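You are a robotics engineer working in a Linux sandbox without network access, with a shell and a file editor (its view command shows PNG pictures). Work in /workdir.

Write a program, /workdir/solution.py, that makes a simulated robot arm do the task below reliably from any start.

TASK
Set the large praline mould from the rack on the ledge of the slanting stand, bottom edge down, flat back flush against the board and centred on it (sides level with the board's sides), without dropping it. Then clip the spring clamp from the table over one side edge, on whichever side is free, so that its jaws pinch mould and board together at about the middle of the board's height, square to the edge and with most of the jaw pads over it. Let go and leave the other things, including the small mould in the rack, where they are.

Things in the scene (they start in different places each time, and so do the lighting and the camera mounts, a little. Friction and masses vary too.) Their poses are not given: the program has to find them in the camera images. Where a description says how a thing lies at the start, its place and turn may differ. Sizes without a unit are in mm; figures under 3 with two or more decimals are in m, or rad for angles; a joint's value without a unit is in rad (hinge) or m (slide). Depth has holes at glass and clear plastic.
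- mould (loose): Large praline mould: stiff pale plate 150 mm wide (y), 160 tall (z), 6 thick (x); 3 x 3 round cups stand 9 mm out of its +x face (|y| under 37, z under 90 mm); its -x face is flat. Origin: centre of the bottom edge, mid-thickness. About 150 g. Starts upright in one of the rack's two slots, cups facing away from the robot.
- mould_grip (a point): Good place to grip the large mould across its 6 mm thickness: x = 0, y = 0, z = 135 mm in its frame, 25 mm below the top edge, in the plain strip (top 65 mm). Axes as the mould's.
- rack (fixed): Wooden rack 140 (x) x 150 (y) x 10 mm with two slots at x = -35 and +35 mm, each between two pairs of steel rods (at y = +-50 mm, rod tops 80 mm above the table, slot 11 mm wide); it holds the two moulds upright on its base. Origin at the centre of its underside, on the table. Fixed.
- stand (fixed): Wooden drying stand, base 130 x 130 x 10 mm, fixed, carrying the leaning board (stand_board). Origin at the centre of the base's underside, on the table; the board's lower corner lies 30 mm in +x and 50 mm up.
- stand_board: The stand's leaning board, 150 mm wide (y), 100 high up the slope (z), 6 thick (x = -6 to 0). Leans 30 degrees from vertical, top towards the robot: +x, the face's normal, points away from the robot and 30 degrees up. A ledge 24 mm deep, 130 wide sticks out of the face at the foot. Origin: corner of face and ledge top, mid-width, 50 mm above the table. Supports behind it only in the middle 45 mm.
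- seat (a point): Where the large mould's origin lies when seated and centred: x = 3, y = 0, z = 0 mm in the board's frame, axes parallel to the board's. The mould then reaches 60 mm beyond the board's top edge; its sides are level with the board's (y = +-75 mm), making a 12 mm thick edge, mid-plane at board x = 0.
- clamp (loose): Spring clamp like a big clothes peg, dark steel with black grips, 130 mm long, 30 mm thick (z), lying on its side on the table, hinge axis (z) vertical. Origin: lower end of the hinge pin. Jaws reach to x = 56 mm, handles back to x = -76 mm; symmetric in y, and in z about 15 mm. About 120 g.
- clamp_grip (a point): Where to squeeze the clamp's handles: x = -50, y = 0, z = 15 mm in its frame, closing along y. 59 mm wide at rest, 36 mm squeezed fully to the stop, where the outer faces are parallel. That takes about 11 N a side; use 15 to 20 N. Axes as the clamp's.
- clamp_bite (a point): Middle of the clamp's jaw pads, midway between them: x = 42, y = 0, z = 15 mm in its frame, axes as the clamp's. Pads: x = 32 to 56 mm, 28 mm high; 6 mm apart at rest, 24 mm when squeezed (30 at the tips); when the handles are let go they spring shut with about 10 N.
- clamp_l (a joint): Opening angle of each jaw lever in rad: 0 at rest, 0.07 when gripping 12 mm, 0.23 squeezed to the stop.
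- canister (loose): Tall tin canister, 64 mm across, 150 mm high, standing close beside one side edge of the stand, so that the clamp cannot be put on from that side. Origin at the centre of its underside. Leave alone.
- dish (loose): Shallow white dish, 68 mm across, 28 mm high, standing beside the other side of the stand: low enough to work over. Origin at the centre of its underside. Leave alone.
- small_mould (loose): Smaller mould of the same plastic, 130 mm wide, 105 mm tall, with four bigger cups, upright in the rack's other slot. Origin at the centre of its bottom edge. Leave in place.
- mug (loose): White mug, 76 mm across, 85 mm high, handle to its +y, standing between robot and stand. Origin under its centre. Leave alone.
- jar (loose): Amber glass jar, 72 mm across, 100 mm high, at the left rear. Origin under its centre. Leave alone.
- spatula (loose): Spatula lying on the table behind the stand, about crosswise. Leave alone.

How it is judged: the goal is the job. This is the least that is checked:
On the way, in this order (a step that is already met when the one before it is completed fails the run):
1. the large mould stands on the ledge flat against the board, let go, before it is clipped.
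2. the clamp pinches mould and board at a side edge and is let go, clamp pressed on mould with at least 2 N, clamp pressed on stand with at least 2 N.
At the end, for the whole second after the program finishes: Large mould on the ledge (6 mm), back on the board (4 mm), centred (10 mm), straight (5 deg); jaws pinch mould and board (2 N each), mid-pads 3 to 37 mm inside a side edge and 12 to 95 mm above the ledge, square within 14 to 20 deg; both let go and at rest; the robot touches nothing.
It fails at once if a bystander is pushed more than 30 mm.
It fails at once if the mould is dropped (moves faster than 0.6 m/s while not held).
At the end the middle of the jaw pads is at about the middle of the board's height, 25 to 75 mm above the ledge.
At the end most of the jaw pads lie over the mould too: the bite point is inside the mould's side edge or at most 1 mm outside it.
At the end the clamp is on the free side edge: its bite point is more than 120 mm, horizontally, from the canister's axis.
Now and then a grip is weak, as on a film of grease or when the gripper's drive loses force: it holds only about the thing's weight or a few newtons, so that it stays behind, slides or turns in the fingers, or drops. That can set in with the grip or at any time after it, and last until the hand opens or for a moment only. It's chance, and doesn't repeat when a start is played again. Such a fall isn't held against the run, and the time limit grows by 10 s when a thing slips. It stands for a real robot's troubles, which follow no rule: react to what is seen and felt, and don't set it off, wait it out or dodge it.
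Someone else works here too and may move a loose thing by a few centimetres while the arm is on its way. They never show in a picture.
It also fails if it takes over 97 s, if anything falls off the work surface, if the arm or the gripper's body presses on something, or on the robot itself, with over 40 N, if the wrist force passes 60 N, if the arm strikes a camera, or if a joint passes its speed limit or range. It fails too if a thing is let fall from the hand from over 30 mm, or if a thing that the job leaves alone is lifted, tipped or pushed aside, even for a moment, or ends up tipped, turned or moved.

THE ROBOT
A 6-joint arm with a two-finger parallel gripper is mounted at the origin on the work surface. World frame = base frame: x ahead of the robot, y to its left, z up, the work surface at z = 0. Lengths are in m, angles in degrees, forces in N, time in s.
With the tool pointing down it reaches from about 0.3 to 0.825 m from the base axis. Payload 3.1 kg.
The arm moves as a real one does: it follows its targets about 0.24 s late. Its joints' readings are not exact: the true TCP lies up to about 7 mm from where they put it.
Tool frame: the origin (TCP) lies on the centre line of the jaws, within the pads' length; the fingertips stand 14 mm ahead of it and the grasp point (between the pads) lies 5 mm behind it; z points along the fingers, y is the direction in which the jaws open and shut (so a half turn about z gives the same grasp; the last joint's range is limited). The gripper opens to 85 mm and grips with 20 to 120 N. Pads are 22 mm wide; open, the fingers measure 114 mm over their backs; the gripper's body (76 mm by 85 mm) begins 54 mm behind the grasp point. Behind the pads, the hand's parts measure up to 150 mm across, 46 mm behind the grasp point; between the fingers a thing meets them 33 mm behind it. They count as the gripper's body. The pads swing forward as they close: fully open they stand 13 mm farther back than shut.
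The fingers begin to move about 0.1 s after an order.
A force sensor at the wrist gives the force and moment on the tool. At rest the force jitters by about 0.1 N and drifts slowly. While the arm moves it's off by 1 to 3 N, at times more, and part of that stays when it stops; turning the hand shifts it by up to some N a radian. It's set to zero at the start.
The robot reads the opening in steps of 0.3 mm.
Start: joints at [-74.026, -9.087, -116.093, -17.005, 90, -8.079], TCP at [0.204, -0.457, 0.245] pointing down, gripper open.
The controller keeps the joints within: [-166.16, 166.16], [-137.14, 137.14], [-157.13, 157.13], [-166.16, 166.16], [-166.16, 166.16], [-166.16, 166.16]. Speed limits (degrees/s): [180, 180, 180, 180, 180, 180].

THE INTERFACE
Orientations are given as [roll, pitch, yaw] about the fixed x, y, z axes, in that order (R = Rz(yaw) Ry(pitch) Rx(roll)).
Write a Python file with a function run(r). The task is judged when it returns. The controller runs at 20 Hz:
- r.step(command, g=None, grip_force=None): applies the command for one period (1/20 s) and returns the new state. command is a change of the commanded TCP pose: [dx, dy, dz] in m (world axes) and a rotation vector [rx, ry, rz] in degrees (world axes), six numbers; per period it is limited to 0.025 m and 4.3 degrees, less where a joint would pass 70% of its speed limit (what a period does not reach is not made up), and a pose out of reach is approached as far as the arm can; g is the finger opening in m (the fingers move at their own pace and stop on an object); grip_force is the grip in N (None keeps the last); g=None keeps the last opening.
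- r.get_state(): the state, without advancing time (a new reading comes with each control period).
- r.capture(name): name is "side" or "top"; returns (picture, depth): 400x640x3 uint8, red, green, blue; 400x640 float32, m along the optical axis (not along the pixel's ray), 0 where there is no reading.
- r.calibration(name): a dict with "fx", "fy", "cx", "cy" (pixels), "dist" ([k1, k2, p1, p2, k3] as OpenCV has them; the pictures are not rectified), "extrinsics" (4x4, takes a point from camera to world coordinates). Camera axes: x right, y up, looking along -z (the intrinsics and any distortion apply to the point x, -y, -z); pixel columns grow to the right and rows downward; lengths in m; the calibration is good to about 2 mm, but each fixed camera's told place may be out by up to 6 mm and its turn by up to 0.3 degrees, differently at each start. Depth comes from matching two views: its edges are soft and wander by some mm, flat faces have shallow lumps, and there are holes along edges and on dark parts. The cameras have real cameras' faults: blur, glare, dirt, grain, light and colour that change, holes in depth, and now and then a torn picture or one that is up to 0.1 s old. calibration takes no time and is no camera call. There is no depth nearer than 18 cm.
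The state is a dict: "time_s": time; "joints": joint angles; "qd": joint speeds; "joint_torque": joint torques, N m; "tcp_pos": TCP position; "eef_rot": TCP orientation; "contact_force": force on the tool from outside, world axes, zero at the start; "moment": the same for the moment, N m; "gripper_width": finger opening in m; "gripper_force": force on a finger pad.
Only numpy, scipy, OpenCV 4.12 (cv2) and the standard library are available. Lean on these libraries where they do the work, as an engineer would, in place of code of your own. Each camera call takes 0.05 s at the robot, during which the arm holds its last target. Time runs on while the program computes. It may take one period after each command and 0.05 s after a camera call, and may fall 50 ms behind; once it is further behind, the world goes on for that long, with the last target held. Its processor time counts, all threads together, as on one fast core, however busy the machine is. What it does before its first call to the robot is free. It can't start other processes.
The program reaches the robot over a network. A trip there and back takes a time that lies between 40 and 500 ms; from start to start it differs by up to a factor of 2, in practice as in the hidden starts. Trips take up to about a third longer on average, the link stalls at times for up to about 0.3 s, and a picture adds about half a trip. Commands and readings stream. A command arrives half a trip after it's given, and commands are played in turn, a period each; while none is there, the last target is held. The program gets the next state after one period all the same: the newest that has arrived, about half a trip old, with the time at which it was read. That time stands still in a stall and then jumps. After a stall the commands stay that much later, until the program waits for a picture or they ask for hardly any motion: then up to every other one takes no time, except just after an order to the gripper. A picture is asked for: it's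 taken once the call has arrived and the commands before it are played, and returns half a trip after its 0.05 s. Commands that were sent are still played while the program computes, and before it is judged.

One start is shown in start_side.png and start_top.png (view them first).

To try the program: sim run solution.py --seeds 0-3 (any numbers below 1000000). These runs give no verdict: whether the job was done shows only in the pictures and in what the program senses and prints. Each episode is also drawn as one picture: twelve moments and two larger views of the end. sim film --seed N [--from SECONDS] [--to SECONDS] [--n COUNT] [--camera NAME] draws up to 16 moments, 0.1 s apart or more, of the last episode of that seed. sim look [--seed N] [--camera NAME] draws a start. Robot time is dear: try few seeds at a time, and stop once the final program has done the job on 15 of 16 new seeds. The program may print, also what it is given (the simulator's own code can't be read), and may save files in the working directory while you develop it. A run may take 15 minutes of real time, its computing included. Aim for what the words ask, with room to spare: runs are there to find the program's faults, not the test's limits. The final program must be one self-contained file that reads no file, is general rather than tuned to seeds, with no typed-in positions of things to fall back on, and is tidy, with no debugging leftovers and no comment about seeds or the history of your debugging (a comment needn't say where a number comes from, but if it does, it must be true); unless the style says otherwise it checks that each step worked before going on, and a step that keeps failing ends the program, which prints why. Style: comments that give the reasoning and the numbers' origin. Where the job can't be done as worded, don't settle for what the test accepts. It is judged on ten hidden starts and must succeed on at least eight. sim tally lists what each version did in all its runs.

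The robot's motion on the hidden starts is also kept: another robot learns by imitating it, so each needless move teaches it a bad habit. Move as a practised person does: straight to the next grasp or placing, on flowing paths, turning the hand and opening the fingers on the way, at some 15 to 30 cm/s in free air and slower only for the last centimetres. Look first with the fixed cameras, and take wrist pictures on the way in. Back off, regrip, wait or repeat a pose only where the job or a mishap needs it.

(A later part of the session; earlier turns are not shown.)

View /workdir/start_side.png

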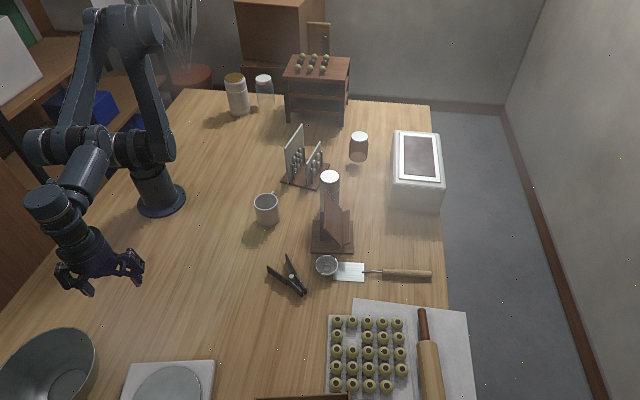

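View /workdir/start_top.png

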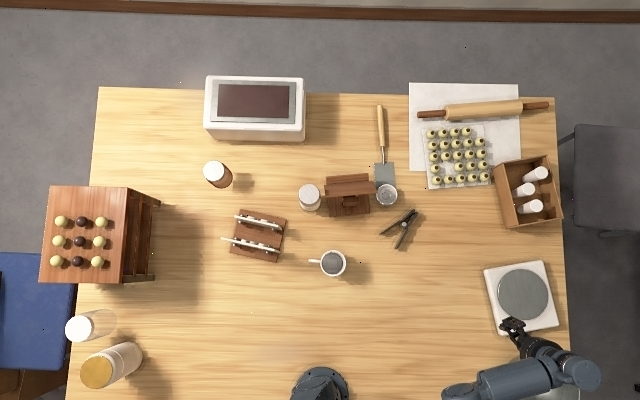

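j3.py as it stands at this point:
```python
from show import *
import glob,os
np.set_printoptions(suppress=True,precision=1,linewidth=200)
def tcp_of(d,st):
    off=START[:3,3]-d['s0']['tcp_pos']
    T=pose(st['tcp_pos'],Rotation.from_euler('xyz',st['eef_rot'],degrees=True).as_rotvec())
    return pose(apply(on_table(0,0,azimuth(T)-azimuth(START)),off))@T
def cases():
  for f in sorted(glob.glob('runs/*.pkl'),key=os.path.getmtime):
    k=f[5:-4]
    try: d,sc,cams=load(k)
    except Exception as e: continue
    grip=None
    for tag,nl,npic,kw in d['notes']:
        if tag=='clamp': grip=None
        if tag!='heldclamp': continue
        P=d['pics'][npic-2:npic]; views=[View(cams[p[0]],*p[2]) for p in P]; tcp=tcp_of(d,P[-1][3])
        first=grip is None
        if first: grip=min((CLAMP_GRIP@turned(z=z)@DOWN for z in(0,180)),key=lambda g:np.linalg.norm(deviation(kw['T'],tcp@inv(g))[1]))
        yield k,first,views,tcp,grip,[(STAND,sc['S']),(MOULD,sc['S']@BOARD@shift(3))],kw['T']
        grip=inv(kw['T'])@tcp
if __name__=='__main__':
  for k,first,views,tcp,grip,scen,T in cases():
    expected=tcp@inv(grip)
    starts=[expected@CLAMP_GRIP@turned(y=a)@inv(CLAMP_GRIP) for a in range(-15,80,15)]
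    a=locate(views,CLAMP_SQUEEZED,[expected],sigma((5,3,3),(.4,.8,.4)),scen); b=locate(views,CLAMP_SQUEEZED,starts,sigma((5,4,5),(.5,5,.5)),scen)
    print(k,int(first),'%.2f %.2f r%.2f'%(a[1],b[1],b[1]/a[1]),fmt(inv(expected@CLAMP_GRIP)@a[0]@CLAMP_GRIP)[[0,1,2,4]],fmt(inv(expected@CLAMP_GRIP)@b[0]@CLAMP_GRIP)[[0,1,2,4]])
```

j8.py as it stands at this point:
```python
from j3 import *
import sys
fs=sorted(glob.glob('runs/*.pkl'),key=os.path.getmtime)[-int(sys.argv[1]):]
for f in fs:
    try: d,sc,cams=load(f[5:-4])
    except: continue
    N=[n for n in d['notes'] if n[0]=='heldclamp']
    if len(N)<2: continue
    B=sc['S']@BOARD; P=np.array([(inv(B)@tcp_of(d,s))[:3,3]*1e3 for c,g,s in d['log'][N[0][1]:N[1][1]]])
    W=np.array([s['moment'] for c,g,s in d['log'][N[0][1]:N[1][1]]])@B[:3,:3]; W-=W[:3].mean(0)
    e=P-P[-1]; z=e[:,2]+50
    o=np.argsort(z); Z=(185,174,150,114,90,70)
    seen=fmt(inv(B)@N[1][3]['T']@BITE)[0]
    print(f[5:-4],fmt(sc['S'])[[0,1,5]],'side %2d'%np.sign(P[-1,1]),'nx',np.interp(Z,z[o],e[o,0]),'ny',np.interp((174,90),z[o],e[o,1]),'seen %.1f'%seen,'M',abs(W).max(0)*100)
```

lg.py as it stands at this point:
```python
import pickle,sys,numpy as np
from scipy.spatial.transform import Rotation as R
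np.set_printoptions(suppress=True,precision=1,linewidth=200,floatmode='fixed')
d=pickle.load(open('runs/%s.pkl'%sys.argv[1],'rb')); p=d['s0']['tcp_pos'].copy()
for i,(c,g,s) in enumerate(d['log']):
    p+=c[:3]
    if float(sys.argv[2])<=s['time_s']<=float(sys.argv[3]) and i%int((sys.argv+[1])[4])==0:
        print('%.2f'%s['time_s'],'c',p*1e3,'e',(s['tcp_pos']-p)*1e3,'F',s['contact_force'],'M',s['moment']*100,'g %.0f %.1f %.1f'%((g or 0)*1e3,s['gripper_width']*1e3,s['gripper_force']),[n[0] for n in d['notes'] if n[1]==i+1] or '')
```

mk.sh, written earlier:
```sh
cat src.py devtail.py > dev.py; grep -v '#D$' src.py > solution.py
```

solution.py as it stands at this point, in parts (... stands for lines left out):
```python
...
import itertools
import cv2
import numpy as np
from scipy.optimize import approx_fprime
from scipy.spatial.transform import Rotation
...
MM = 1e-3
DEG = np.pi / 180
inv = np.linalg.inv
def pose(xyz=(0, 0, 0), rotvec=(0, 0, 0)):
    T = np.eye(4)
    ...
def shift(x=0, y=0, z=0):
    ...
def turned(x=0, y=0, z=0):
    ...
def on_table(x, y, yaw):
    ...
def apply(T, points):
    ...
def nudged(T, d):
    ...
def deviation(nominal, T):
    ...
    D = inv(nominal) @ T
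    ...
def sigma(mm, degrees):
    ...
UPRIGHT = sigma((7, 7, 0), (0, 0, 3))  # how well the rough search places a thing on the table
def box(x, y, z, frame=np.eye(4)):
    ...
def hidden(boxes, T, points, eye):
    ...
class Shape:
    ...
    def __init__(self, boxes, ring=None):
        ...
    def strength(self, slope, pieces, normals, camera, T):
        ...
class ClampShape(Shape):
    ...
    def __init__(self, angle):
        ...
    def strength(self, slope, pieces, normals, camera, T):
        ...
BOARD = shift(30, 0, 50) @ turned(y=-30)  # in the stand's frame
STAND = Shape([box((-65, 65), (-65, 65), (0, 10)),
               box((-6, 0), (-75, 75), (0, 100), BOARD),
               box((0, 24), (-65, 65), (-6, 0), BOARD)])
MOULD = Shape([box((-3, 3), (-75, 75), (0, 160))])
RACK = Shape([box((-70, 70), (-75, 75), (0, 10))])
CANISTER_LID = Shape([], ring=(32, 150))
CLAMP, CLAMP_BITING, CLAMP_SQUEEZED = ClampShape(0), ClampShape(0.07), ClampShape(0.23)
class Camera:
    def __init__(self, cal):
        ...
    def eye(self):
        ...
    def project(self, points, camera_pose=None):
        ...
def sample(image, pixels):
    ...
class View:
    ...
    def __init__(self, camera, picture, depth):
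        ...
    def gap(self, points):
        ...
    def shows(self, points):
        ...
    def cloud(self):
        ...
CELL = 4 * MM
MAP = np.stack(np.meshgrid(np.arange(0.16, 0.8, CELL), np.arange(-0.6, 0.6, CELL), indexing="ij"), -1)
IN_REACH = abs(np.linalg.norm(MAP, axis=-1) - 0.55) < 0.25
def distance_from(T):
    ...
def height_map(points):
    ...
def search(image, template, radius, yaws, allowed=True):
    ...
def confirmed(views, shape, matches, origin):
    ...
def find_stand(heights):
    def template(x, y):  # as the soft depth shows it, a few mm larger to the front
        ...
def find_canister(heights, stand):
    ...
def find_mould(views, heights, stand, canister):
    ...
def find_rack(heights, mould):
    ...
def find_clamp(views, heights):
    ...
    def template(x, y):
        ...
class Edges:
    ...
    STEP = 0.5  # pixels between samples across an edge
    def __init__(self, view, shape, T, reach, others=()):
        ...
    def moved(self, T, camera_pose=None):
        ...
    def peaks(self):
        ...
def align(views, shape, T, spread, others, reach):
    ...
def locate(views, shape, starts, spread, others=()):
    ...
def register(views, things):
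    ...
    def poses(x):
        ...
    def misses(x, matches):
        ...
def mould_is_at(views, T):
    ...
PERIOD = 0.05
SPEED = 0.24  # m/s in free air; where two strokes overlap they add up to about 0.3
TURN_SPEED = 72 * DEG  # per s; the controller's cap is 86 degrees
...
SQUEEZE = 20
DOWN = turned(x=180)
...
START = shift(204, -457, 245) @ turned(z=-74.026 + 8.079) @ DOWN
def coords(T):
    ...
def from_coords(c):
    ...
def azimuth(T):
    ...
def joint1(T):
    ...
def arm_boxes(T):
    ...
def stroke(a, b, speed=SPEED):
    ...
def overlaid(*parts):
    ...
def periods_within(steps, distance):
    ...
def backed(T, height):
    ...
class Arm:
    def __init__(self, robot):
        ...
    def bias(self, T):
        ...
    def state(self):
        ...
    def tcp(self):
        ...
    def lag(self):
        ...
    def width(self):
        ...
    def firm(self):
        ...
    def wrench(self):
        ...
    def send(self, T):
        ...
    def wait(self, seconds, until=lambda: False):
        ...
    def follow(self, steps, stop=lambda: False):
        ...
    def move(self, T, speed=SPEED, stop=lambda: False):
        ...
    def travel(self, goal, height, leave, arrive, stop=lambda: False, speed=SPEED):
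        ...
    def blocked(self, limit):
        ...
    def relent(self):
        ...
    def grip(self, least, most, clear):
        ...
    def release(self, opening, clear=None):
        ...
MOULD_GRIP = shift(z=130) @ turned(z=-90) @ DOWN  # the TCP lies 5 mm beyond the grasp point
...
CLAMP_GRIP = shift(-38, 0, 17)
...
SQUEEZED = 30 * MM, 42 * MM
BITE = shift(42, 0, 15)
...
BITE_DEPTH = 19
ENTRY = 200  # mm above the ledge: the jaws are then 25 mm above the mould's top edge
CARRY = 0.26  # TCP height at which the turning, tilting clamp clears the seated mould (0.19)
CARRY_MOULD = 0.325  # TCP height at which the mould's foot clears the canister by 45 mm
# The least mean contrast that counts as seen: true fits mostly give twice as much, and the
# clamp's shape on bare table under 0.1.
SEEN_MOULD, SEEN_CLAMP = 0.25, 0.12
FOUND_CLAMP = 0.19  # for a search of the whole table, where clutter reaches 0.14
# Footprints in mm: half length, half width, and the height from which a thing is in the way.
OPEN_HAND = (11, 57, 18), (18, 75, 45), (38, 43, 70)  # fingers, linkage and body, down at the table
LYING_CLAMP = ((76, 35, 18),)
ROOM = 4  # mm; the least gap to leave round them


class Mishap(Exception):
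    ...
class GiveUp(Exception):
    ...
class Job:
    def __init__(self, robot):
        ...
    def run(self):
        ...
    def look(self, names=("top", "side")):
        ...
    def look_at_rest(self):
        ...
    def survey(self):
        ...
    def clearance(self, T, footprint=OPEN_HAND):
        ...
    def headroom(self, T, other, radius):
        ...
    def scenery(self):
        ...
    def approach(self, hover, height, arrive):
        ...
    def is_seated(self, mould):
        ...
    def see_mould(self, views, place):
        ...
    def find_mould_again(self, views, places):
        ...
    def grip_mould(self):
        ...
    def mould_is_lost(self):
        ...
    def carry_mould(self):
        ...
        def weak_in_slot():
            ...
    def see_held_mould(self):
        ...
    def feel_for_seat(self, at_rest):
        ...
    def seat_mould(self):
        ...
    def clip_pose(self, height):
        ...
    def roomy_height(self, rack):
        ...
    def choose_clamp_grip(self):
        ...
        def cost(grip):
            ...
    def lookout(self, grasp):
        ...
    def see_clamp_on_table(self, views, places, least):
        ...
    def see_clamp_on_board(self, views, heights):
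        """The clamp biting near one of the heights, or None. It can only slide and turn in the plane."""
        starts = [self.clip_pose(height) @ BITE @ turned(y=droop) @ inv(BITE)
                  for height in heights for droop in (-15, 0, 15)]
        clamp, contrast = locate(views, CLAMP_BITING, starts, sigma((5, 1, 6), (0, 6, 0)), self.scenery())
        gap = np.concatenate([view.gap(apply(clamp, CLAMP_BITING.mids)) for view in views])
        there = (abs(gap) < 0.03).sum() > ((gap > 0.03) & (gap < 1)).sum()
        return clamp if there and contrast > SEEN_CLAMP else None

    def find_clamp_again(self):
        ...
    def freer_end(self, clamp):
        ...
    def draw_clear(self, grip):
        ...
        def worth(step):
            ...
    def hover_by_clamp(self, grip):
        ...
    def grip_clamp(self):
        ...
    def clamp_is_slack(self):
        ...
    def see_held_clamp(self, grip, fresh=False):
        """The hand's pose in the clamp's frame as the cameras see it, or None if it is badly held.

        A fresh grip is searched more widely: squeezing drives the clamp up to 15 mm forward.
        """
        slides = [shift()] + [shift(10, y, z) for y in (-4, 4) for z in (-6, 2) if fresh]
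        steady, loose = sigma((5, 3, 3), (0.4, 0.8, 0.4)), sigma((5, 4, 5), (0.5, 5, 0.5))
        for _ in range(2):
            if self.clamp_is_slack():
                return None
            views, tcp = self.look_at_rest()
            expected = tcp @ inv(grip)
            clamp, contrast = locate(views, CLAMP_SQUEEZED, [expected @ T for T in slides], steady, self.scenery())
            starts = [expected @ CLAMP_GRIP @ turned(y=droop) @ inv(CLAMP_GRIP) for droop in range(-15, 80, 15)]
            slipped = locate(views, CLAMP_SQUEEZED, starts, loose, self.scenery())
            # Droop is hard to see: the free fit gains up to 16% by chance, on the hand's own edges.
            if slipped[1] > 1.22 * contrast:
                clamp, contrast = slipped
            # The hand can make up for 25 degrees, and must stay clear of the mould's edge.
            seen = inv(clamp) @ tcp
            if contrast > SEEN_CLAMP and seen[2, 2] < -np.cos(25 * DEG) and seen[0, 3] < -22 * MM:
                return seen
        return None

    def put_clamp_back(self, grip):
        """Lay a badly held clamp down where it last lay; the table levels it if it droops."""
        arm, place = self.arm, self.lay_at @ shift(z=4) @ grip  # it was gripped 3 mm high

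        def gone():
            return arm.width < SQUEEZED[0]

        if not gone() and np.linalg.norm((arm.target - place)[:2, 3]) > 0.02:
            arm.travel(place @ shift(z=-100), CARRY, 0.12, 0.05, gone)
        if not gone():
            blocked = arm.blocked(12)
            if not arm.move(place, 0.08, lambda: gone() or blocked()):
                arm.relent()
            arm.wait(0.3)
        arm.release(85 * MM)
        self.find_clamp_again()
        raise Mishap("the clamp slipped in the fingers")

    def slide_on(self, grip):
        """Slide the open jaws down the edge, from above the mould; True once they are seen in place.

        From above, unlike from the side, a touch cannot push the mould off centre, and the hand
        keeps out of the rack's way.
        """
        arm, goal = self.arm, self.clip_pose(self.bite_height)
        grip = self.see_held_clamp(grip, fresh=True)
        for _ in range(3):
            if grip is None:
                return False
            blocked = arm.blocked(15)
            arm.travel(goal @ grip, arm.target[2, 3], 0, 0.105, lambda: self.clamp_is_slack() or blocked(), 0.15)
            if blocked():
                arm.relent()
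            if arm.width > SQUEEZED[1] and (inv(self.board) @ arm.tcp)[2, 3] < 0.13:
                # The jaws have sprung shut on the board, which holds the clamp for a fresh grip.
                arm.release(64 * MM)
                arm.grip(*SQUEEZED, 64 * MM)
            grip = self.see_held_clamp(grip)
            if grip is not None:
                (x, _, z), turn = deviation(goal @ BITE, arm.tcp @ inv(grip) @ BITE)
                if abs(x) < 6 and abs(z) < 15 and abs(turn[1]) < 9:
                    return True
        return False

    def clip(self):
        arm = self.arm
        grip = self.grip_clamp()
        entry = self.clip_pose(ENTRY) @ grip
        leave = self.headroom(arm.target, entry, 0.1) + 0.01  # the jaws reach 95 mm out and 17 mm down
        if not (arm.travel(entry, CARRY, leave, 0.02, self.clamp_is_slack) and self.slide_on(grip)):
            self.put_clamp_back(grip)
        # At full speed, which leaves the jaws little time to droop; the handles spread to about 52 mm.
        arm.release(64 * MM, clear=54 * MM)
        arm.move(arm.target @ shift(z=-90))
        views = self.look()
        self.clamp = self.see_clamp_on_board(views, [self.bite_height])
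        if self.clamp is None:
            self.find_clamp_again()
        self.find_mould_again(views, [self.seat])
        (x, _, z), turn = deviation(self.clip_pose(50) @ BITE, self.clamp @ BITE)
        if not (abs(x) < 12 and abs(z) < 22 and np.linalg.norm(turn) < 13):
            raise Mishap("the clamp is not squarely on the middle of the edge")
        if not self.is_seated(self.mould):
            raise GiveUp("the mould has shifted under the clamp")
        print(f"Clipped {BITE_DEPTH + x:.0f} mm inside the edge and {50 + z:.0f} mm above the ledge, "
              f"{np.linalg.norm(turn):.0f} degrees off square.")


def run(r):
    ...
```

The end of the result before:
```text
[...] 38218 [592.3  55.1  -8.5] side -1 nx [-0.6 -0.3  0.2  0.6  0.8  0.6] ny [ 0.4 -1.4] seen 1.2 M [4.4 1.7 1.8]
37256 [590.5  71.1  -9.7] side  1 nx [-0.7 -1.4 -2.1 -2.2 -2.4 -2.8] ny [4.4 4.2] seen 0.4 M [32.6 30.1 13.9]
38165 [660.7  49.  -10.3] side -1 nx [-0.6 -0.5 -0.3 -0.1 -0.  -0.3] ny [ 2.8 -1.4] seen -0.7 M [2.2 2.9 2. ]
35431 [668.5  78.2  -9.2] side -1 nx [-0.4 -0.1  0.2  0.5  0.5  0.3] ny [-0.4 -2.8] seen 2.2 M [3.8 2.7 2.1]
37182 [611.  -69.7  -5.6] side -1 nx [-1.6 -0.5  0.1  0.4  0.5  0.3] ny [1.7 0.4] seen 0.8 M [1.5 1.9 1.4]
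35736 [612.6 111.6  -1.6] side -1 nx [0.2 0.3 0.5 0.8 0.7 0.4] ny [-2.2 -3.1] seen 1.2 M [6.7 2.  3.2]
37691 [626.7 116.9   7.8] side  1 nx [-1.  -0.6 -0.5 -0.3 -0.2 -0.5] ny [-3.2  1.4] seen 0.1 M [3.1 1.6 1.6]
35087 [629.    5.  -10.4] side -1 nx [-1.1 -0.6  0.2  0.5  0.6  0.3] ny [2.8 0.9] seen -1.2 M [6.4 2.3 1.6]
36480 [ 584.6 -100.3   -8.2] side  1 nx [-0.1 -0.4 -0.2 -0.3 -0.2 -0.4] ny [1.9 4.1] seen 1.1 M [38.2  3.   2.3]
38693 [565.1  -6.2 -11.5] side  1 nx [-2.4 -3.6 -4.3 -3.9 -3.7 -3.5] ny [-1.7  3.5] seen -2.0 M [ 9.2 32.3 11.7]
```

```bash
cd /workdir && cp src.py src_v19.py && python - <<'E'
s=open('src.py').read()
def rep(a,b):
    global s
    assert s.count(a)==1,(s.count(a),a)
    s=s.replace(a,b)
rep("FOUND_CLAMP = 0.19  # for a search of the whole table, where clutter reaches 0.14",
    "FOUND_CLAMP = 0.19  # where it may not be there at all: clutter reaches 0.14, true fits start at 0.22")
rep("return clamp if there and contrast > SEEN_CLAMP else None","return clamp if there and contrast > FOUND_CLAMP else None")
rep("""            starts = [expected @ CLAMP_GRIP @ turned(y=droop) @ inv(CLAMP_GRIP) for droop in range(-15, 80, 15)]
""","""            # A weak grip lets the jaws droop, and a knock on the mould's edge levers them up.
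            starts = [tcp @ turned(y=tilt) @ inv(grip) for tilt in range(-75, 76, 15)]
""")
rep("# Droop is hard to see:","# Tilt is hard to see:")
rep('''    def slide_on(self, grip):''','''    def threading(self, goal):
        """The hand's steps from above the mould down its edge, or a plain correction if it is there.

        The open jaws have 9 mm to spare each side of the mould, so they enter centred on it, and
        step back 3 mm before they reach the board. The joints lag unequally, which can put the
        hand 4 mm off its line at 15 cm/s, hence only 10 cm/s.
        """
        start = self.arm.target
        if start[2, 3] - goal[2, 3] < 0.08:
            return stroke(start, goal, 0.1)
        over, front = backed(goal, start[2, 3]), self.seat @ inv(self.board)
        down = stroke(over, goal, 0.1)
        return overlaid((0, stroke(start, front @ over)), (0, down),
                        (periods_within(down, 0.045), stroke(front @ goal, goal)))

    def slide_on(self, grip):''')
rep("arm.travel(goal @ grip, arm.target[2, 3], 0, 0.105, lambda: self.clamp_is_slack() or blocked(), 0.15)",
    "arm.follow(self.threading(goal @ grip), lambda: self.clamp_is_slack() or blocked())")
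open('src.py','w').write(s)
E
sh mk.sh; cat > j9.py <<'E'
from j3 import *
rng=np.random.default_rng(1); R=[]
for k,first,views,tcp,grip,scen,T in cases():
  if k in('34981','36732','36124'): continue
  E=tcp@inv(grip); sl=[shift()]+[shift(10,y,z) for y in(-4,4) for z in(-6,2) if first]
  a=locate(views,CLAMP_SQUEEZED,[E@s for s in sl],sigma((5,3,3),(.4,.8,.4)),scen)
  b=locate(views,CLAMP_SQUEEZED,[tcp@turned(y=t)@inv(grip) for t in range(-75,76,15)],sigma((5,4,5),(.5,5,.5)),scen)
  if b[1]/a[1]>1.08: print(k,first,'%.2f %.2f'%(a[1],b[1]/a[1]),fmt(inv(E)@b[0]))
E
OMP_NUM_THREADS=1 python j9.py
(cat dev.py; cat <<'E'

_th=Job.threading; _n=[0]
def _bad(s,goal):
    _n[0]+=1
    return _th(s,pose(-0.010*s.board[:3,0])@goal if _n[0]==1 else goal)
Job.threading=_bad
E
) > inj0.py; sim run dev.py --seeds 210; python j8.py 1; sim run inj0.py --seeds 210; sim tally | tail -3
```

```text
35723 False 0.20 1.27 [-2.1  1.6 12.2  0.5 -7.8 -0. ]
37046 False 0.15 1.27 [10.5  1.5 15.9  0.1 -8.3 -0.2]
37256 False 0.30 1.12 [ 5.   0.7 -8.1 -0.2 -7.4 -0.6]
37691 True 0.26 1.09 [12.8 -6.2 -3.7 -0.2 -9.3 -0.7]
37691 False 0.27 1.14 [  4.3   0.5  -0.5   0.1 -13.5  -0.8]
seed 210: ran (24.71 s, 0.81 s of it while the program computed)
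  peaks (forces smoothed over 0.04 s; joint_speed as a share of its limit): {'wrist_N': 12.24, 'joint_speed': 0.34}; upsets: ['clamp was moved 23 mm at 12.6 s']
  printed:
    id 38693
      0.6 scene [565.1  -6.2 -11.5] [ 394.6 -359.   -11. ] [413.4 376.3 -99.3] 1.0 [0.95 0.85 0.49 0.22] 50.0
      2.4 mould [-0.2 -0.5  0.1 -0.2  0.   0.2] 0.50 True
      8.0 held [-0.1 -1.2  0.7 -0.6 -0.6  0.1] 0.52
      9.8 ledge [-2.424  1.061  3.846 -0.062  0.135 -0.073] [0.4 0.7 2.3 0.  1.7 0. ]
     10.0 board [-3.209  2.155  7.862 -0.139 -0.253  0.007] [0.  1.1 2.1 0.1 1.6 0. ]
     10.0 release [-0.1  1.   2.1  0.1  1.6  0. ]
     10.3 lookout [0.   0.12 0.12 0.12 0.12 0.12 0.23 0.23 0.23 0.45 0.31]
     13.4 mould [-0.2  0.5  0.7 -0.2  0.3  0.3] 0.55 True
     13.5 clamp [ 14.6 -17.3   0.    0.    0.   -0.9] 0.29
     19.2 heldclamp [ 7.1 -0.9 -1.1 -0.2 -0.7 -0.4] 0.32 0.33 [-45.1   0.2  19.1]
     21.8 heldclamp [-1.9 -1.4 -0.5 -0.1 -0.4 -0.2] 0.33 0.33 [-43.1   1.4  20.3]
     23.3 onboard [-5.5  0.   1.3  0.   0.3  0. ] 0.36 135 22
     23.4 mould [ 0.   0.8  1.1 -0.   0.3  0.3] 0.49 True
    Clipped 13 mm inside the edge and 51 mm above the ledge, 0 degrees off square.
seed 210 drawn, picture: /workdir/pics/film_79_210.png
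1 run
38693 [565.1  -6.2 -11.5] side  1 nx [ 0.7  1.1  0.5 -1.3 -1.3 -1.3] ny [-0.4  1.2] seen -1.4 M [7.1 4.2 1.5]
seed 210: ran (42.14 s, 1.5 s of it while the program computed)
  peaks (forces smoothed over 0.04 s; joint_speed as a share of its limit): {'wrist_N': 38.56, 'joint_speed': 0.37}; upsets: ['clamp was moved 23 mm at 12.6 s']
  printed:
    id 38693
      0.6 scene [565.1  -6.2 -11.5] [ 394.6 -359.   -11. ] [413.4 376.3 -99.3] 1.0 [0.95 0.85 0.49 0.22] 50.0
      2.4 mould [-0.2 -0.5  0.1 -0.2  0.   0.2] 0.50 True
      8.0 held [-0.1 -1.2  0.7 -0.5 -0.7  0. ] 0.52
      9.8 ledge [-1.839  0.907  3.049 -0.013  0.077 -0.035] [ 0.3  0.7  2.2  0.   1.7 -0. ]
     10.0 board [-2.94   2.041  7.465 -0.101 -0.262  0.023] [-0.1  0.8  2.   0.   1.6  0. ]
     10.0 release [-0.3  0.8  2.1  0.   1.6  0. ]
     10.3 lookout [0.   0.12 0.12 0.12 0.12 0.12 0.23 0.23 0.23 0.45 0.31]
     13.4 mould [-0.2  0.4  0.7 -0.2  0.3  0.2] 0.54 True
     13.5 clamp [ 14.6 -17.2   0.    0.    0.   -0.9] 0.29
     19.2 heldclamp [ 7.1 -0.9 -1.  -0.2 -0.9 -0.4] 0.32 0.32 [-45.1   0.4  19.4]
     21.9 SLIPPED
     21.9 heldclamp [-33.6   0.7  81.6   0.5 -59.9  -0.5] 0.27 0.27 [-51.5  -1.4  22.5]
     22.4 SLIPPED
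     22.4 heldclamp [-32.4   1.3  80.4   0.6 -59.1  -0.5] 0.27 0.27 [-51.3  -2.1  22.9]
     30.5 clamp [  46.1   19.3    0.    -0.    -0.  -150.9] 0.26
    Mishap: the clamp slipped in the fingers
     30.5 lookout [0.   0.12 0.12 0.12 0.12 0.12 0.12 0.12 0.23 0.23 0.23 0.5  0.41]
     32.1 mould [-0.3 -5.3  0.8 -0.3  0.3  0.1] 0.54 True
     32.2 clamp [-0.3 -0.4  0.   0.   0.  -0.8] 0.28
     36.8 heldclamp [ 6.7 -0.6 -0.6 -0.3 -1.2 -0.4] 0.33 0.33 [-44.6   0.   19.5]
     39.3 heldclamp [-1.4 -1.1 -0.5 -0.1 -0.1 -0.1] 0.33 0.33 [-43.2   1.   20.2]
     40.7 onboard [-4.7  0.1  1.7  0.   0.6  0. ] 0.37 148 20
     40.8 mould [ 0.1 -5.4  0.8 -0.1  0.2  0.1] 0.47 True
    Clipped 14 mm inside the edge and 52 mm above the ledge, 1 degrees off square.
seed 210 drawn, picture: /workdir/pics/film_80_210.png
1 run
version 21, dev.py: 1 runs, on seeds 210; peak wrist force 12 N, highest fall 0 mm, largest shift of a thing to be left alone 0 mm
version 22, inj0.py: 1 runs, on seeds 210; peak wrist force 39 N, highest fall 31 mm, largest shift of a thing to be left alone 0 mm
The program as it stands hasn't run.
```

```bash
cd /workdir && python - <<'E'
s=open('src.py').read()
def rep(a,b):
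    global s
    assert s.count(a)==1,(s.count(a),a)
    s=s.replace(a,b)
a=s.index("    def put_clamp_back"); b=s.index("    def threading")
s=s[:a]+'''    def put_clamp_back(self, grip):
        """Lay a badly held clamp down where it last lay.

        A steeply tilted one would jam if pressed straight down, so its low end is set on the
        table, and the hand swings down about that end while the clamp turns level in the fingers.
        """
        arm = self.arm
        tilt = np.arctan2(self.held[0, 2], -self.held[2, 2]) / DEG  # positive with the jaws down
        low_end, pivot = shift(56 if tilt > 0 else -76), self.held[:3, 3] * (1, 0, 1)
        arc = []
        for angle in np.linspace(tilt, 0, int(abs(tilt) / 3) + 2):  # 60 degrees a second
            hand = self.lay_at @ grip
            hand[:3, 3] = apply(self.lay_at @ shift(z=3) @ low_end @ turned(y=angle) @ inv(low_end), pivot)
            arc.append(hand)

        def gone():
            return arm.width < SQUEEZED[0]

        if not gone() and np.linalg.norm((arm.target - arc[0])[:2, 3]) > 0.02:
            arm.travel(arc[0] @ shift(z=-50), CARRY_MOULD, 0.12, 0.05, gone)  # high, as it may hang down
        if not gone():
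            blocked = arm.blocked(12)

            def stop():
                return gone() or blocked()

            if not (arm.move(arc[0], 0.08, stop) and arm.follow(np.diff([coords(T) for T in arc], axis=0), stop)):
                arm.relent()
            arm.wait(0.3)
        arm.release(85 * MM)
        self.find_clamp_again()
        raise Mishap("the clamp slipped in the fingers")

'''+s[b:]
rep('''            # The hand can make up for 25 degrees, and must stay clear of the mould's edge.
            seen = inv(clamp) @ tcp
            if contrast > SEEN_CLAMP and seen[2, 2] < -np.cos(25 * DEG) and seen[0, 3] < -22 * MM:
                return seen
''','''            if contrast > SEEN_CLAMP:
                self.held = inv(clamp) @ tcp
                # The hand can make up for 25 degrees, and must stay clear of the mould's edge.
                if self.held[2, 2] < -np.cos(25 * DEG) and self.held[0, 3] < -22 * MM:
                    return self.held
''')
rep("        grip = self.grip_clamp()\n","        grip = self.held = self.grip_clamp()  # as planned, and as last seen\n")
open('src.py','w').write(s)
E
sh mk.sh; (cat dev.py; tail -6 inj0.py) > inj1.py; sim run inj1.py --seeds 210 | tail -18; python lg.py 38693 24 30 3; sim tally | tail -2
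```

```text
     13.5 clamp [ 14.6 -17.2   0.    0.    0.   -0.9] 0.29
     19.2 heldclamp [ 7.4 -0.6 -0.9 -0.2 -0.9 -0.4] 0.32 0.33 [-45.4  -0.   19.3]
     21.9 SLIPPED
     21.9 heldclamp [-33.5   0.7  81.1   0.6 -59.6  -0.3] 0.28 0.28 [-51.5  -1.5  22.6]
     22.4 SLIPPED
     22.4 heldclamp [-32.2   1.1  80.4   0.6 -58.8  -0.4] 0.26 0.26 [-51.8  -2.1  22.8]
     30.2 clamp [-10.6  -0.5   0.    0.    0.    0.7] 0.26
    Mishap: the clamp slipped in the fingers
     30.2 lookout [0.   0.12 0.12 0.12 0.12 0.12 0.23 0.23 0.23 0.47 0.31]
     31.7 mould [-0.4 -5.4  0.5 -0.2  0.3  0. ] 0.53 True
     31.8 clamp [-1.1 -2.2  0.   0.   0.  -2.1] 0.28
     37.7 heldclamp [ 6.1 -0.9 -0.8 -0.1 -0.9 -0.3] 0.32 0.33 [-44.    0.4  19.2]
     40.3 heldclamp [-0.6 -0.9 -0.3 -0.2 -0.4 -0.2] 0.34 0.34 [-43.4   0.9  20.1]
     41.6 onboard [-4.  -0.3  1.4  0.  -0.4 -0. ] 0.37 145 20
     41.7 mould [ 0.2 -4.6  1.2 -0.   0.1  0.1] 0.45 True
    Clipped 15 mm inside the edge and 51 mm above the ledge, 0 degrees off square.
seed 210 drawn, picture: /workdir/pics/film_81_210.png
1 run
24.09 c [423.8 338.9 285.7] e [ 30.4 -93.3  13.6] F [ 0.3 -1.1  0.0] M [ 8.4 29.1 -4.7] g 0 35.2 25.0 
24.23 c [418.4 373.4 250.8] e [ 21.5 -92.6  59.6] F [-1.7 -1.1  2.9] M [ 6.8 23.8 -3.3] g 0 35.2 25.0 
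24.38 c [413.0 407.7 214.8] e [ 17.8 -92.6  84.3] F [-0.5 -1.4  0.3] M [ 6.8 19.7 -4.1] g 0 35.2 24.9 
24.54 c [408.6 435.8 178.9] e [ 15.3 -84.5  91.8] F [ 0.7 -0.8  1.3] M [ 7.5 12.4 -2.5] g 0 35.2 24.9 
24.69 c [406.9 447.2 143.0] e [ 10.7 -62.5  93.1] F [-0.2  0.5 -1.4] M [ 6.1  7.7 -1.9] g 0 35.2 24.9 
24.83 c [406.7 448.1 108.0] e [  6.5 -35.1  95.2] F [ 0.2  2.5 -1.0] M [ 7.1  4.1 -2.6] g 0 35.2 24.9 
24.99 c [406.7 448.1  84.0] e [  3.4 -15.2  81.6] F [ 0.7 -0.9 -3.6] M [ 6.7  3.4 -2.2] g 0 35.2 24.9 
25.14 c [406.7 448.1  77.3] e [ 4.8 -5.6 57.7] F [0.6 0.5 1.2] M [ 6.0 -0.9 -1.3] g 0 35.2 25.0 
25.29 c [406.7 448.1  76.8] e [ 3.9 -3.7 29.8] F [-0.5 -1.2 -1.5] M [ 2.9 -0.0 -1.9] g 0 35.2 24.9 
25.44 c [406.7 448.1  73.0] e [ 3.2 -3.1 18.8] F [-0.0 -0.1 -1.0] M [ 1.9 -0.7 -1.5] g 0 35.2 25.0 
25.58 c [406.7 448.1  63.6] e [ 1.8 -2.3 21.5] F [ 0.5 -0.1 -1.9] M [ 2.2 -0.4 -1.3] g 0 35.2 25.0 
25.74 c [406.7 448.1  52.1] e [ 0.8 -1.8 26.2] F [-0.1 -0.2 -0.5] M [ 1.9 -0.8 -1.6] g 0 35.2 25.0 
25.89 c [406.7 448.1  40.6] e [ 0.3 -1.8 28.3] F [ 0.1 -1.0 -0.9] M [ 3.7 -0.5 -1.9] g 0 35.2 24.9 
25.96 c [406.7 448.1  31.2] e [ 0.1 -1.8 33.0] F [-0.1 -1.1 -1.7] M [ 1.8 -0.4 -1.7] g 0 35.2 24.9 
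26.18 c [406.7 448.1  27.4] e [-0.2 -2.0 20.7] F [ 0.2 -1.0 -1.5] M [ 2.5 -0.8 -1.2] g 0 35.2 24.9 
26.34 c [406.4 446.5  27.4] e [ 0.3 -0.1 13.8] F [ 0.7 -0.3 -0.6] M [ 2.6 -0.6 -3.0] g 0 35.2 24.9 
26.49 c [405.5 441.4  27.9] e [1.8 5.4 9.2] F [-7.6 -8.0 14.9] M [-151.0  171.5    1.4] g 0 35.2 26.0 
26.63 c [406.6 446.6  31.3] e [1.3 0.5 5.7] F [-3.3 -3.7 14.5] M [-61.5  77.7   0.5] g 0 35.2 25.5 
26.78 c [407.2 449.2  33.0] e [ 0.4 -2.5  3.9] F [ 1.6  0.4 17.1] M [ 34.6 -32.6  -2.3] g 0 35.2 25.5 
26.94 c [407.2 449.2  33.0] e [ 0.3 -2.5  3.9] F [ 1.4  0.3 17.2] M [ 32.5 -25.5  -1.4] g 0 35.2 25.5 
27.08 c [407.2 449.2  33.0] e [ 0.5 -2.3  3.9] F [-0.7 -1.7 16.2] M [-13.6  20.4  -1.1] g 85 35.2 25.5 
27.24 c [407.2 449.2  33.0] e [ 0.8 -2.5  3.8] F [-0.2 -1.8 13.3] M [-1.0 -1.3 -6.5] g 85 36.6 9.8 
27.39 c [407.2 449.2  33.0] e [ 1.0 -5.4  1.4] F [ 0.1 -0.5 -0.7] M [ 0.9 -4.7 -1.2] g 85 58.4 5.5 
27.54 c [407.2 449.2  33.0] e [ 0.2 -5.7  0.6] F [-0.1 -1.0 -0.1] M [-1.1  0.7 -1.4] g 85 79.2 0.0 
27.69 c [407.2 449.2  33.9] e [-0.3 -4.0  0.5] F [ 0.0 -0.6 -0.2] M [-0.7  0.5 -1.8] g 85 84.9 0.0 
27.82 c [407.1 449.1  45.4] e [ -0.4  -3.0 -10.0] F [ 0.2 -0.5  0.0] M [ 0.7 -0.6 -2.7] g 85 84.9 0.0 
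27.99 c [407.1 449.1  73.4] e [ -0.4  -2.5 -34.2] F [-0.1 -0.4 -0.5] M [ 0.3  0.1 -2.8] g 85 84.9 0.0 
28.13 c [407.0 449.0 107.8] e [ -0.2  -2.2 -56.2] F [ 0.1 -1.7 -0.3] M [-0.2  1.9 -2.3] g 85 84.9 0.0 
28.29 c [406.9 449.0 142.3] e [  0.4  -1.6 -64.2] F [-0.1  0.7 -1.1] M [-0.1  0.5 -1.6] g 85 84.9 0.0 
28.44 c [406.8 448.9 176.8] e [  0.8  -1.2 -67.1] F [-1.4 -0.5 -1.1] M [-0.0  1.4 -1.8] g 85 84.9 0.0 
28.59 c [406.7 448.8 211.2] e [  1.0  -1.1 -67.8] F [ 0.4  0.4 -0.6] M [-0.9  0.9 -1.6] g 85 84.9 0.0 
28.73 c [406.6 448.8 239.3] e [  1.0  -1.1 -63.6] F [-0.4 -1.1  1.0] M [-0.6  1.3 -2.0] g 85 84.9 0.0 
28.88 c [406.5 448.8 250.7] e [  0.9  -1.1 -41.4] F [ 0.1 -1.3  1.7] M [-1.0  1.0 -1.7] g 85 84.9 0.0 
29.04 c [406.5 448.8 251.6] e [  0.7  -1.2 -14.3] F [ 0.1 -1.0  0.8] M [-0.5  0.3 -1.6] g 85 84.9 0.0 
29.18 c [406.5 448.8 251.6] e [ 0.2 -1.7 -1.7] F [-0.3 -0.5  0.0] M [-0.2  0.1 -2.0] g 85 84.9 0.0 
29.33 c [406.5 448.8 251.6] e [-0.2 -2.0  2.1] F [ 0.0 -0.9  0.4] M [-1.7  0.5 -3.1] g 85 84.9 0.0 
29.40 c [406.5 448.8 251.6] e [-0.2 -2.0  2.9] F [ 0.3 -0.4  0.3] M [-0.4  1.4 -2.6] g 85 84.9 0.0 
version 23, inj1.py: 1 runs, on seeds 210; peak wrist force 17 N, highest fall 30 mm, largest shift of a thing to be left alone 0 mm
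The program as it stands hasn't run.
```

```bash
cd /workdir && python - <<'E'
s=open('src.py').read()
def rep(a,b):
    global s
    assert s.count(a)==1,(s.count(a),a)
    s=s.replace(a,b)
rep('''            hand = self.lay_at @ grip
            hand[:3, 3] = apply(self.lay_at @ shift(z=3) @ low_end @ turned(y=angle) @ inv(low_end), pivot)
''','''            # The steeper it stands, the less it yields if the table comes early: allow more there.
            clamp = self.lay_at @ shift(z=3 + abs(angle) / 8) @ low_end @ turned(y=angle) @ inv(low_end)
            hand = self.lay_at @ grip
            hand[:3, 3] = apply(clamp, pivot)
''')
rep('''            blocked = arm.blocked(12)

            def stop():
                return gone() or blocked()

            if not (arm.move(arc[0], 0.08, stop) and arm.follow(np.diff([coords(T) for T in arc], axis=0), stop)):
                arm.relent()
''','''            blocked = arm.blocked(20)
            steps = np.vstack([stroke(arm.target, arc[0], 0.06), np.diff([coords(T) for T in arc], axis=0)])
            if not arm.follow(steps, lambda: gone() or blocked()):
                arm.relent()
''')
open('src.py','w').write(s)
E
sh mk.sh; (cat dev.py; tail -6 inj0.py) > inj1.py; sim run inj1.py --seeds 210 | grep -v "lookout\|mould \["; python lg.py 38693 26 29 3; sim tally | tail -2
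```

```text
seed 210: ran (47.45 s, 1.46 s of it while the program computed)
  peaks (forces smoothed over 0.04 s; joint_speed as a share of its limit): {'wrist_N': 16.59, 'joint_speed': 0.49}; upsets: ['clamp was moved 23 mm at 16.1 s']
  printed:
    id 38693
      0.6 scene [565.1  -6.2 -11.5] [ 394.6 -359.   -11. ] [413.4 376.3 -99.3] 1.0 [0.95 0.85 0.49 0.22] 50.0
    Mishap: the grip on the mould went weak, so it was set down again
     11.8 held [-0.2 -1.8  0.8 -0.3 -0.5  0.2] 0.53
     13.2 board [ 0.603 -0.306  0.876 -0.075 -0.241  0.004] [0.1 0.5 3.5 0.  1.9 0. ]
     13.5 ledge [ 0.183  0.289  3.308 -0.14  -0.502  0.076] [-0.2  0.6  2.1  0.   1.8  0. ]
     13.6 release [-0.2  0.7  2.   0.   1.8  0. ]
     17.0 clamp [ 14.8 -17.1   0.    0.    0.   -0.8] 0.29
     22.8 heldclamp [ 6.3 -0.9 -0.9 -0.2 -1.1 -0.4] 0.32 0.32 [-44.3   0.3  19.5]
     25.5 SLIPPED
     25.5 heldclamp [-32.5   1.2  80.9   0.5 -60.2  -0.5] 0.28 0.28 [-51.   -2.   23.7]
     25.9 SLIPPED
     25.9 heldclamp [-31.6   1.4  81.1   0.6 -59.2  -0.4] 0.27 0.27 [-51.7  -2.1  22.8]
     34.5 clamp [  51.3   26.1    0.    -0.    -0.  -151.4] 0.25
    Mishap: the clamp slipped in the fingers
     36.1 clamp [-0.5 -0.8  0.   0.   0.   0.7] 0.27
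     42.0 heldclamp [ 5.2 -1.8 -1.3 -0.2 -1.2 -0.4] 0.32 0.33 [-43.2   1.1  20.1]
     44.7 heldclamp [-0.2 -0.2  0.  -0.2 -0.3 -0.2] 0.33 0.32 [-42.9   1.   20.6]
     46.0 onboard [-3.3  0.2  3.3  0.  -0.2  0. ] 0.37 151 16
    Clipped 16 mm inside the edge and 53 mm above the ledge, 0 degrees off square.
seed 210 drawn, picture: /workdir/pics/film_82_210.png
1 run
26.13 c [579.2 138.0  94.9] e [ 6.2 -3.0 -6.4] F [-0.0  1.0 -0.1] M [21.9 42.8  3.2] g 0 35.2 23.0 
26.28 c [565.1 140.3 119.5] e [ 20.3  -5.3 -31.1] F [-0.1  1.1 -0.0] M [21.7 42.8  2.3] g 0 35.2 23.0 
26.43 c [547.8 143.2 149.7] e [ 36.9  -8.6 -57.0] F [ 1.1 -0.4 -1.0] M [16.8 37.3  2.2] g 0 35.2 22.9 
26.59 c [530.3 146.0 180.1] e [ 45.8 -11.5 -71.3] F [ 0.4 -0.8 -1.2] M [10.6 41.2 -2.7] g 0 35.2 22.9 
26.74 c [512.5 151.8 210.4] e [ 51.0 -17.0 -76.1] F [-1.2 -2.1  0.4] M [12.2 42.6 -3.9] g 0 35.2 22.9 
26.89 c [492.3 172.0 240.8] e [ 55.7 -35.4 -77.0] F [-0.2 -0.7  0.2] M [11.7 42.4 -4.3] g 0 35.2 22.9 
27.04 c [469.9 206.6 271.1] e [ 61.1 -65.6 -77.1] F [ 1.5 -0.0 -0.5] M [10.5 42.9 -4.0] g 0 35.2 22.9 
27.19 c [448.5 243.9 298.9] e [ 64.3 -91.4 -75.4] F [-0.3 -0.0  2.5] M [ 8.4 30.3 -5.4] g 0 35.2 22.9 
27.33 c [434.3 280.0 313.1] e [  58.1 -104.6  -66.3] F [ 0.0 -0.6 -0.9] M [ 9.4 38.8 -4.7] g 0 35.2 22.9 
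27.49 c [427.4 315.0 304.2] e [  44.1 -104.2  -26.8] F [-0.5 -3.3 -0.3] M [10.3 34.5 -3.8] g 0 35.2 22.9 
27.63 c [422.0 349.7 275.9] e [  32.4 -105.5   23.5] F [-0.8 -1.8  1.4] M [ 7.7 28.0 -3.9] g 0 35.2 22.9 
27.79 c [416.5 384.5 241.2] e [  21.8 -100.4   69.2] F [ 2.0 -0.1  0.0] M [ 6.7 22.1 -2.8] g 0 35.2 22.9 
27.93 c [411.3 418.3 206.4] e [  19.2 -102.2   92.3] F [-1.6 -0.8 -1.7] M [ 8.2 19.7 -2.9] g 0 35.2 22.9 
28.08 c [407.6 441.5 171.6] e [ 16.4 -90.9 100.8] F [-0.3 -2.7 -0.4] M [ 5.7 12.6 -2.3] g 0 35.2 22.9 
28.23 c [406.6 448.1 136.8] e [ 10.9 -63.8 101.9] F [ 0.2  0.4 -3.3] M [ 5.6  9.3 -3.4] g 0 35.2 22.9 
28.39 c [406.6 448.2 104.9] e [  6.0 -32.6  98.1] F [-0.2  0.4 -0.5] M [ 7.3  3.1 -0.7] g 0 35.2 22.9 
28.54 c [406.6 448.2  87.5] e [  3.4 -14.7  81.1] F [ 0.2 -0.2 -3.1] M [ 6.4  4.1 -2.8] g 0 35.2 22.9 
28.68 c [406.6 448.2  84.6] e [ 4.8 -5.8 56.4] F [-0.1 -0.3 -0.7] M [ 6.0 -0.3 -2.5] g 0 35.2 22.9 
28.83 c [406.6 448.2  83.8] e [ 3.9 -3.9 29.6] F [ 1.0 -1.6 -1.1] M [ 3.4  0.5 -2.0] g 0 35.2 22.9 
28.99 c [406.6 448.2  79.4] e [ 3.0 -3.1 19.1] F [-0.1 -1.1 -1.9] M [ 3.7 -0.7 -2.1] g 0 35.2 22.9 
version 24, inj1.py: 1 runs, on seeds 210; peak wrist force 17 N, highest fall 1 mm, largest shift of a thing to be left alone 0 mm
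The program as it stands hasn't run.
```

```bash
cd /workdir && rm -f inj0.py inj1.py; sh mk.sh; grep -n "note(\|#D" solution.py; awk 'length>115{print FNR": "length}' solution.py; sim run solution.py --seeds 300-315 | grep -v "drawn\|printed:" | sed 's/(forces smoothed.*limit)//'; sim tally | tail -1
python - <<'E'
import cv2,numpy as np,glob
T=[]
for s in range(300,316):
    im=cv2.imread(sorted(glob.glob('pics/film_*_%d.png'%s))[-1])
    t=cv2.resize(np.hstack([im[675+160:675+290,190:410],im[675+160:675+290,600+260:600+380]]),None,fx=1.5,fy=1.5,interpolation=cv2.INTER_CUBIC)
    cv2.putText(t,str(s),(3,14),0,.5,(0,0,255),2); T.append(t)
cv2.imwrite('pics/z.png',np.vstack([np.hstack(T[i:i+4]) for i in range(0,16,4)]))
E
```

View /workdir/pics/z.png

```text
seed 300: ran (25.67 s, 0.64 s of it while the program computed)
  peaks : {'wrist_N': 15.89, 'joint_speed': 0.36}; upsets: ['clamp was moved 15 mm at 13.2 s']
    Clipped 15 mm inside the edge and 50 mm above the ledge, 0 degrees off square.
seed 301: ran (27.8 s, 0.65 s of it while the program computed)
  peaks : {'wrist_N': 12.93, 'joint_speed': 0.34}; upsets: ['clamp was moved 23 mm at 15.0 s']
    Clipped 16 mm inside the edge and 51 mm above the ledge, 1 degrees off square.
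seed 302: ran (27.03 s, 0.68 s of it while the program computed)
  peaks : {'wrist_N': 16.88, 'joint_speed': 0.4}; upsets: ['clamp was moved 35 mm at 2.2 s']
    Clipped 15 mm inside the edge and 49 mm above the ledge, 1 degrees off square.
seed 303: ran (24.42 s, 0.62 s of it while the program computed)
  peaks : {'wrist_N': 18.93, 'joint_speed': 0.31}
    Clipped 17 mm inside the edge and 50 mm above the ledge, 0 degrees off square.
seed 304: ran (28.2 s, 0.63 s of it while the program computed)
  peaks : {'wrist_N': 15.24, 'joint_speed': 0.33}
    Clipped 15 mm inside the edge and 50 mm above the ledge, 1 degrees off square.
seed 305: ran (28.29 s, 0.68 s of it while the program computed)
  peaks : {'wrist_N': 18.59, 'joint_speed': 0.36}; upsets: ['clamp was moved 32 mm at 13.7 s']
    Clipped 16 mm inside the edge and 49 mm above the ledge, 1 degrees off square.
seed 306: ran (30.19 s, 0.62 s of it while the program computed)
  peaks : {'wrist_N': 12.82, 'joint_speed': 0.51}; upsets: ['clamp was moved 31 mm at 16.1 s']
    Mishap: the grip on the mould went weak, so it was set down again
    Clipped 15 mm inside the edge and 43 mm above the ledge, 3 degrees off square.
seed 307: ran (27.81 s, 0.71 s of it while the program computed)
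  peaks : {'wrist_N': 14.1, 'joint_speed': 0.34}
    Clipped 10 mm inside the edge and 33 mm above the ledge, 12 degrees off square.
seed 308: ran (28.17 s, 0.63 s of it while the program computed)
  peaks : {'wrist_N': 14.07, 'joint_speed': 0.35}; upsets: ['clamp was moved 21 mm at 15.1 s']
    Clipped 15 mm inside the edge and 47 mm above the ledge, 2 degrees off square.
seed 309: ran (25.75 s, 0.62 s of it while the program computed)
  peaks : {'wrist_N': 17.38, 'joint_speed': 0.42}
    Clipped 15 mm inside the edge and 46 mm above the ledge, 3 degrees off square.
seed 310: ran (25.34 s, 0.68 s of it while the program computed)
  peaks : {'wrist_N': 13.13, 'joint_speed': 0.29}
    Clipped 14 mm inside the edge and 44 mm above the ledge, 2 degrees off square.
seed 311: ran (26.62 s, 0.61 s of it while the program computed)
  peaks : {'wrist_N': 11.83, 'joint_speed': 0.46}
    Clipped 16 mm inside the edge and 49 mm above the ledge, 2 degrees off square.
seed 312: ran (25.99 s, 0.62 s of it while the program computed)
  peaks : {'wrist_N': 15.15, 'joint_speed': 0.34}; upsets: ['clamp was moved 31 mm at 15.1 s']
    Clipped 13 mm inside the edge and 43 mm above the ledge, 6 degrees off square.
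seed 313: ran (26.83 s, 0.93 s of it while the program computed)
  peaks : {'wrist_N': 15.95, 'joint_speed': 0.52}; upsets: ['clamp was moved 16 mm at 12.7 s']
    Clipped 16 mm inside the edge and 48 mm above the ledge, 1 degrees off square.
seed 314: ran (30.9 s, 0.65 s of it while the program computed)
  peaks : {'wrist_N': 9.72, 'joint_speed': 0.45}; upsets: ['clamp was moved 18 mm at 19.3 s']
    Mishap: the grip on the mould went weak, so it was set down again
    Clipped 18 mm inside the edge and 47 mm above the ledge, 1 degrees off square.
seed 315: ran (29.07 s, 1.0 s of it while the program computed)
  peaks : {'wrist_N': 12.0, 'joint_speed': 0.49}
    Clipped 16 mm inside the edge and 51 mm above the ledge, 0 degrees off square.
16 run
version 25, solution.py as it stands: 16 runs, on seeds 300-315; peak wrist force 19 N, highest fall 0 mm, largest shift of a thing to be left alone 0 mm
```

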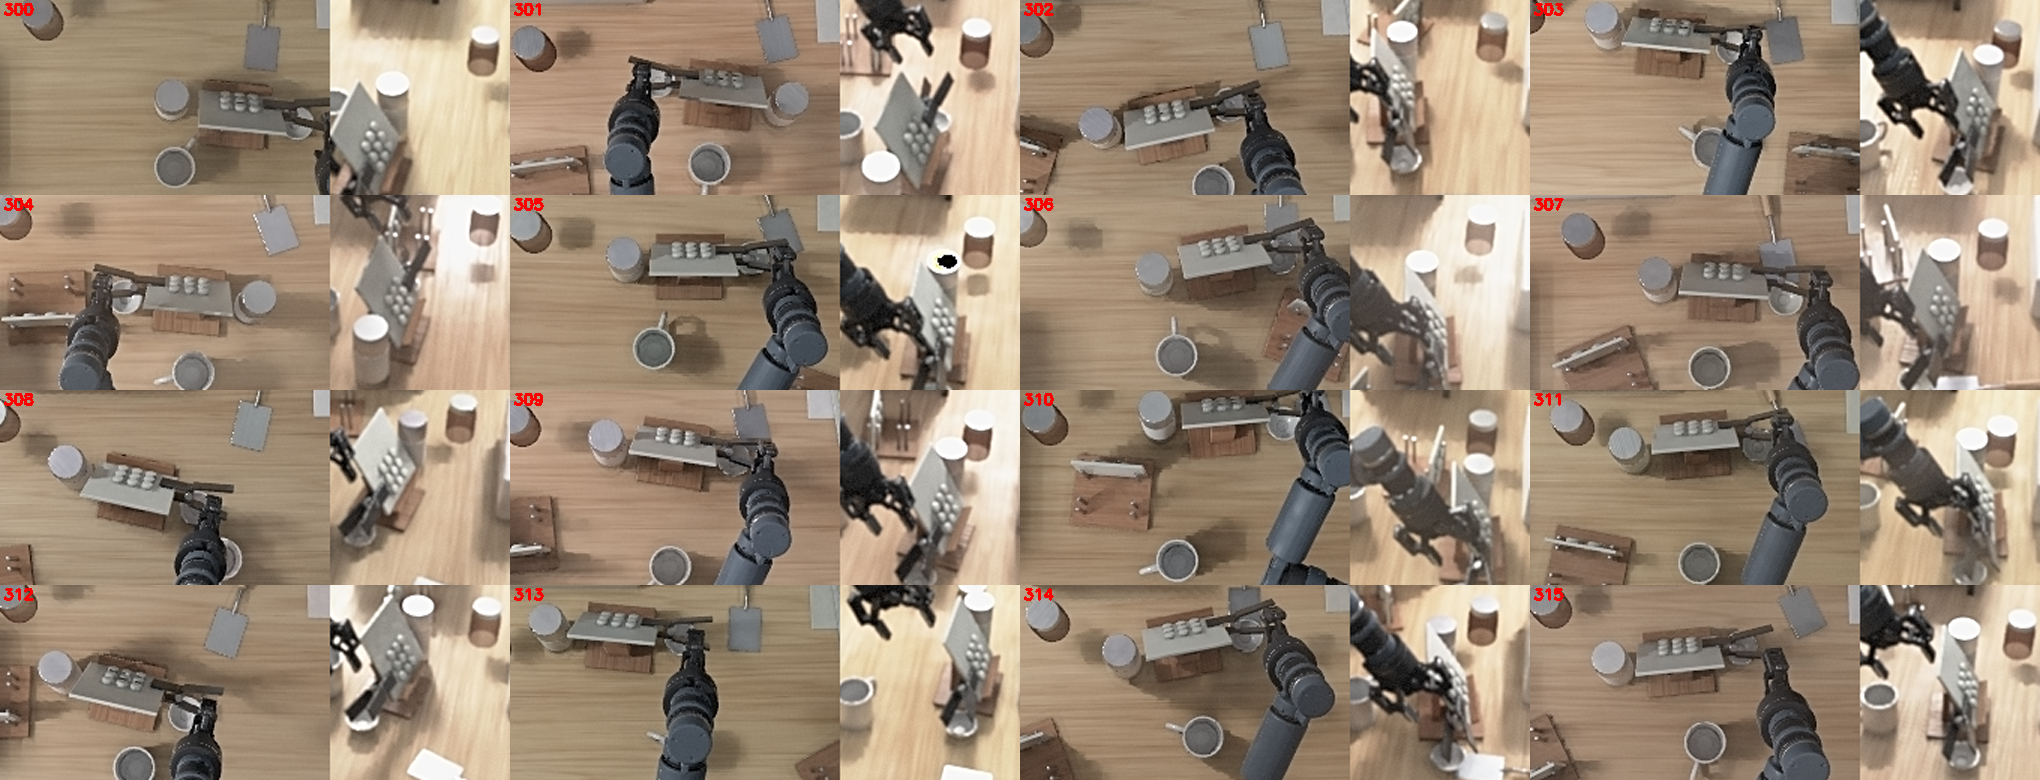

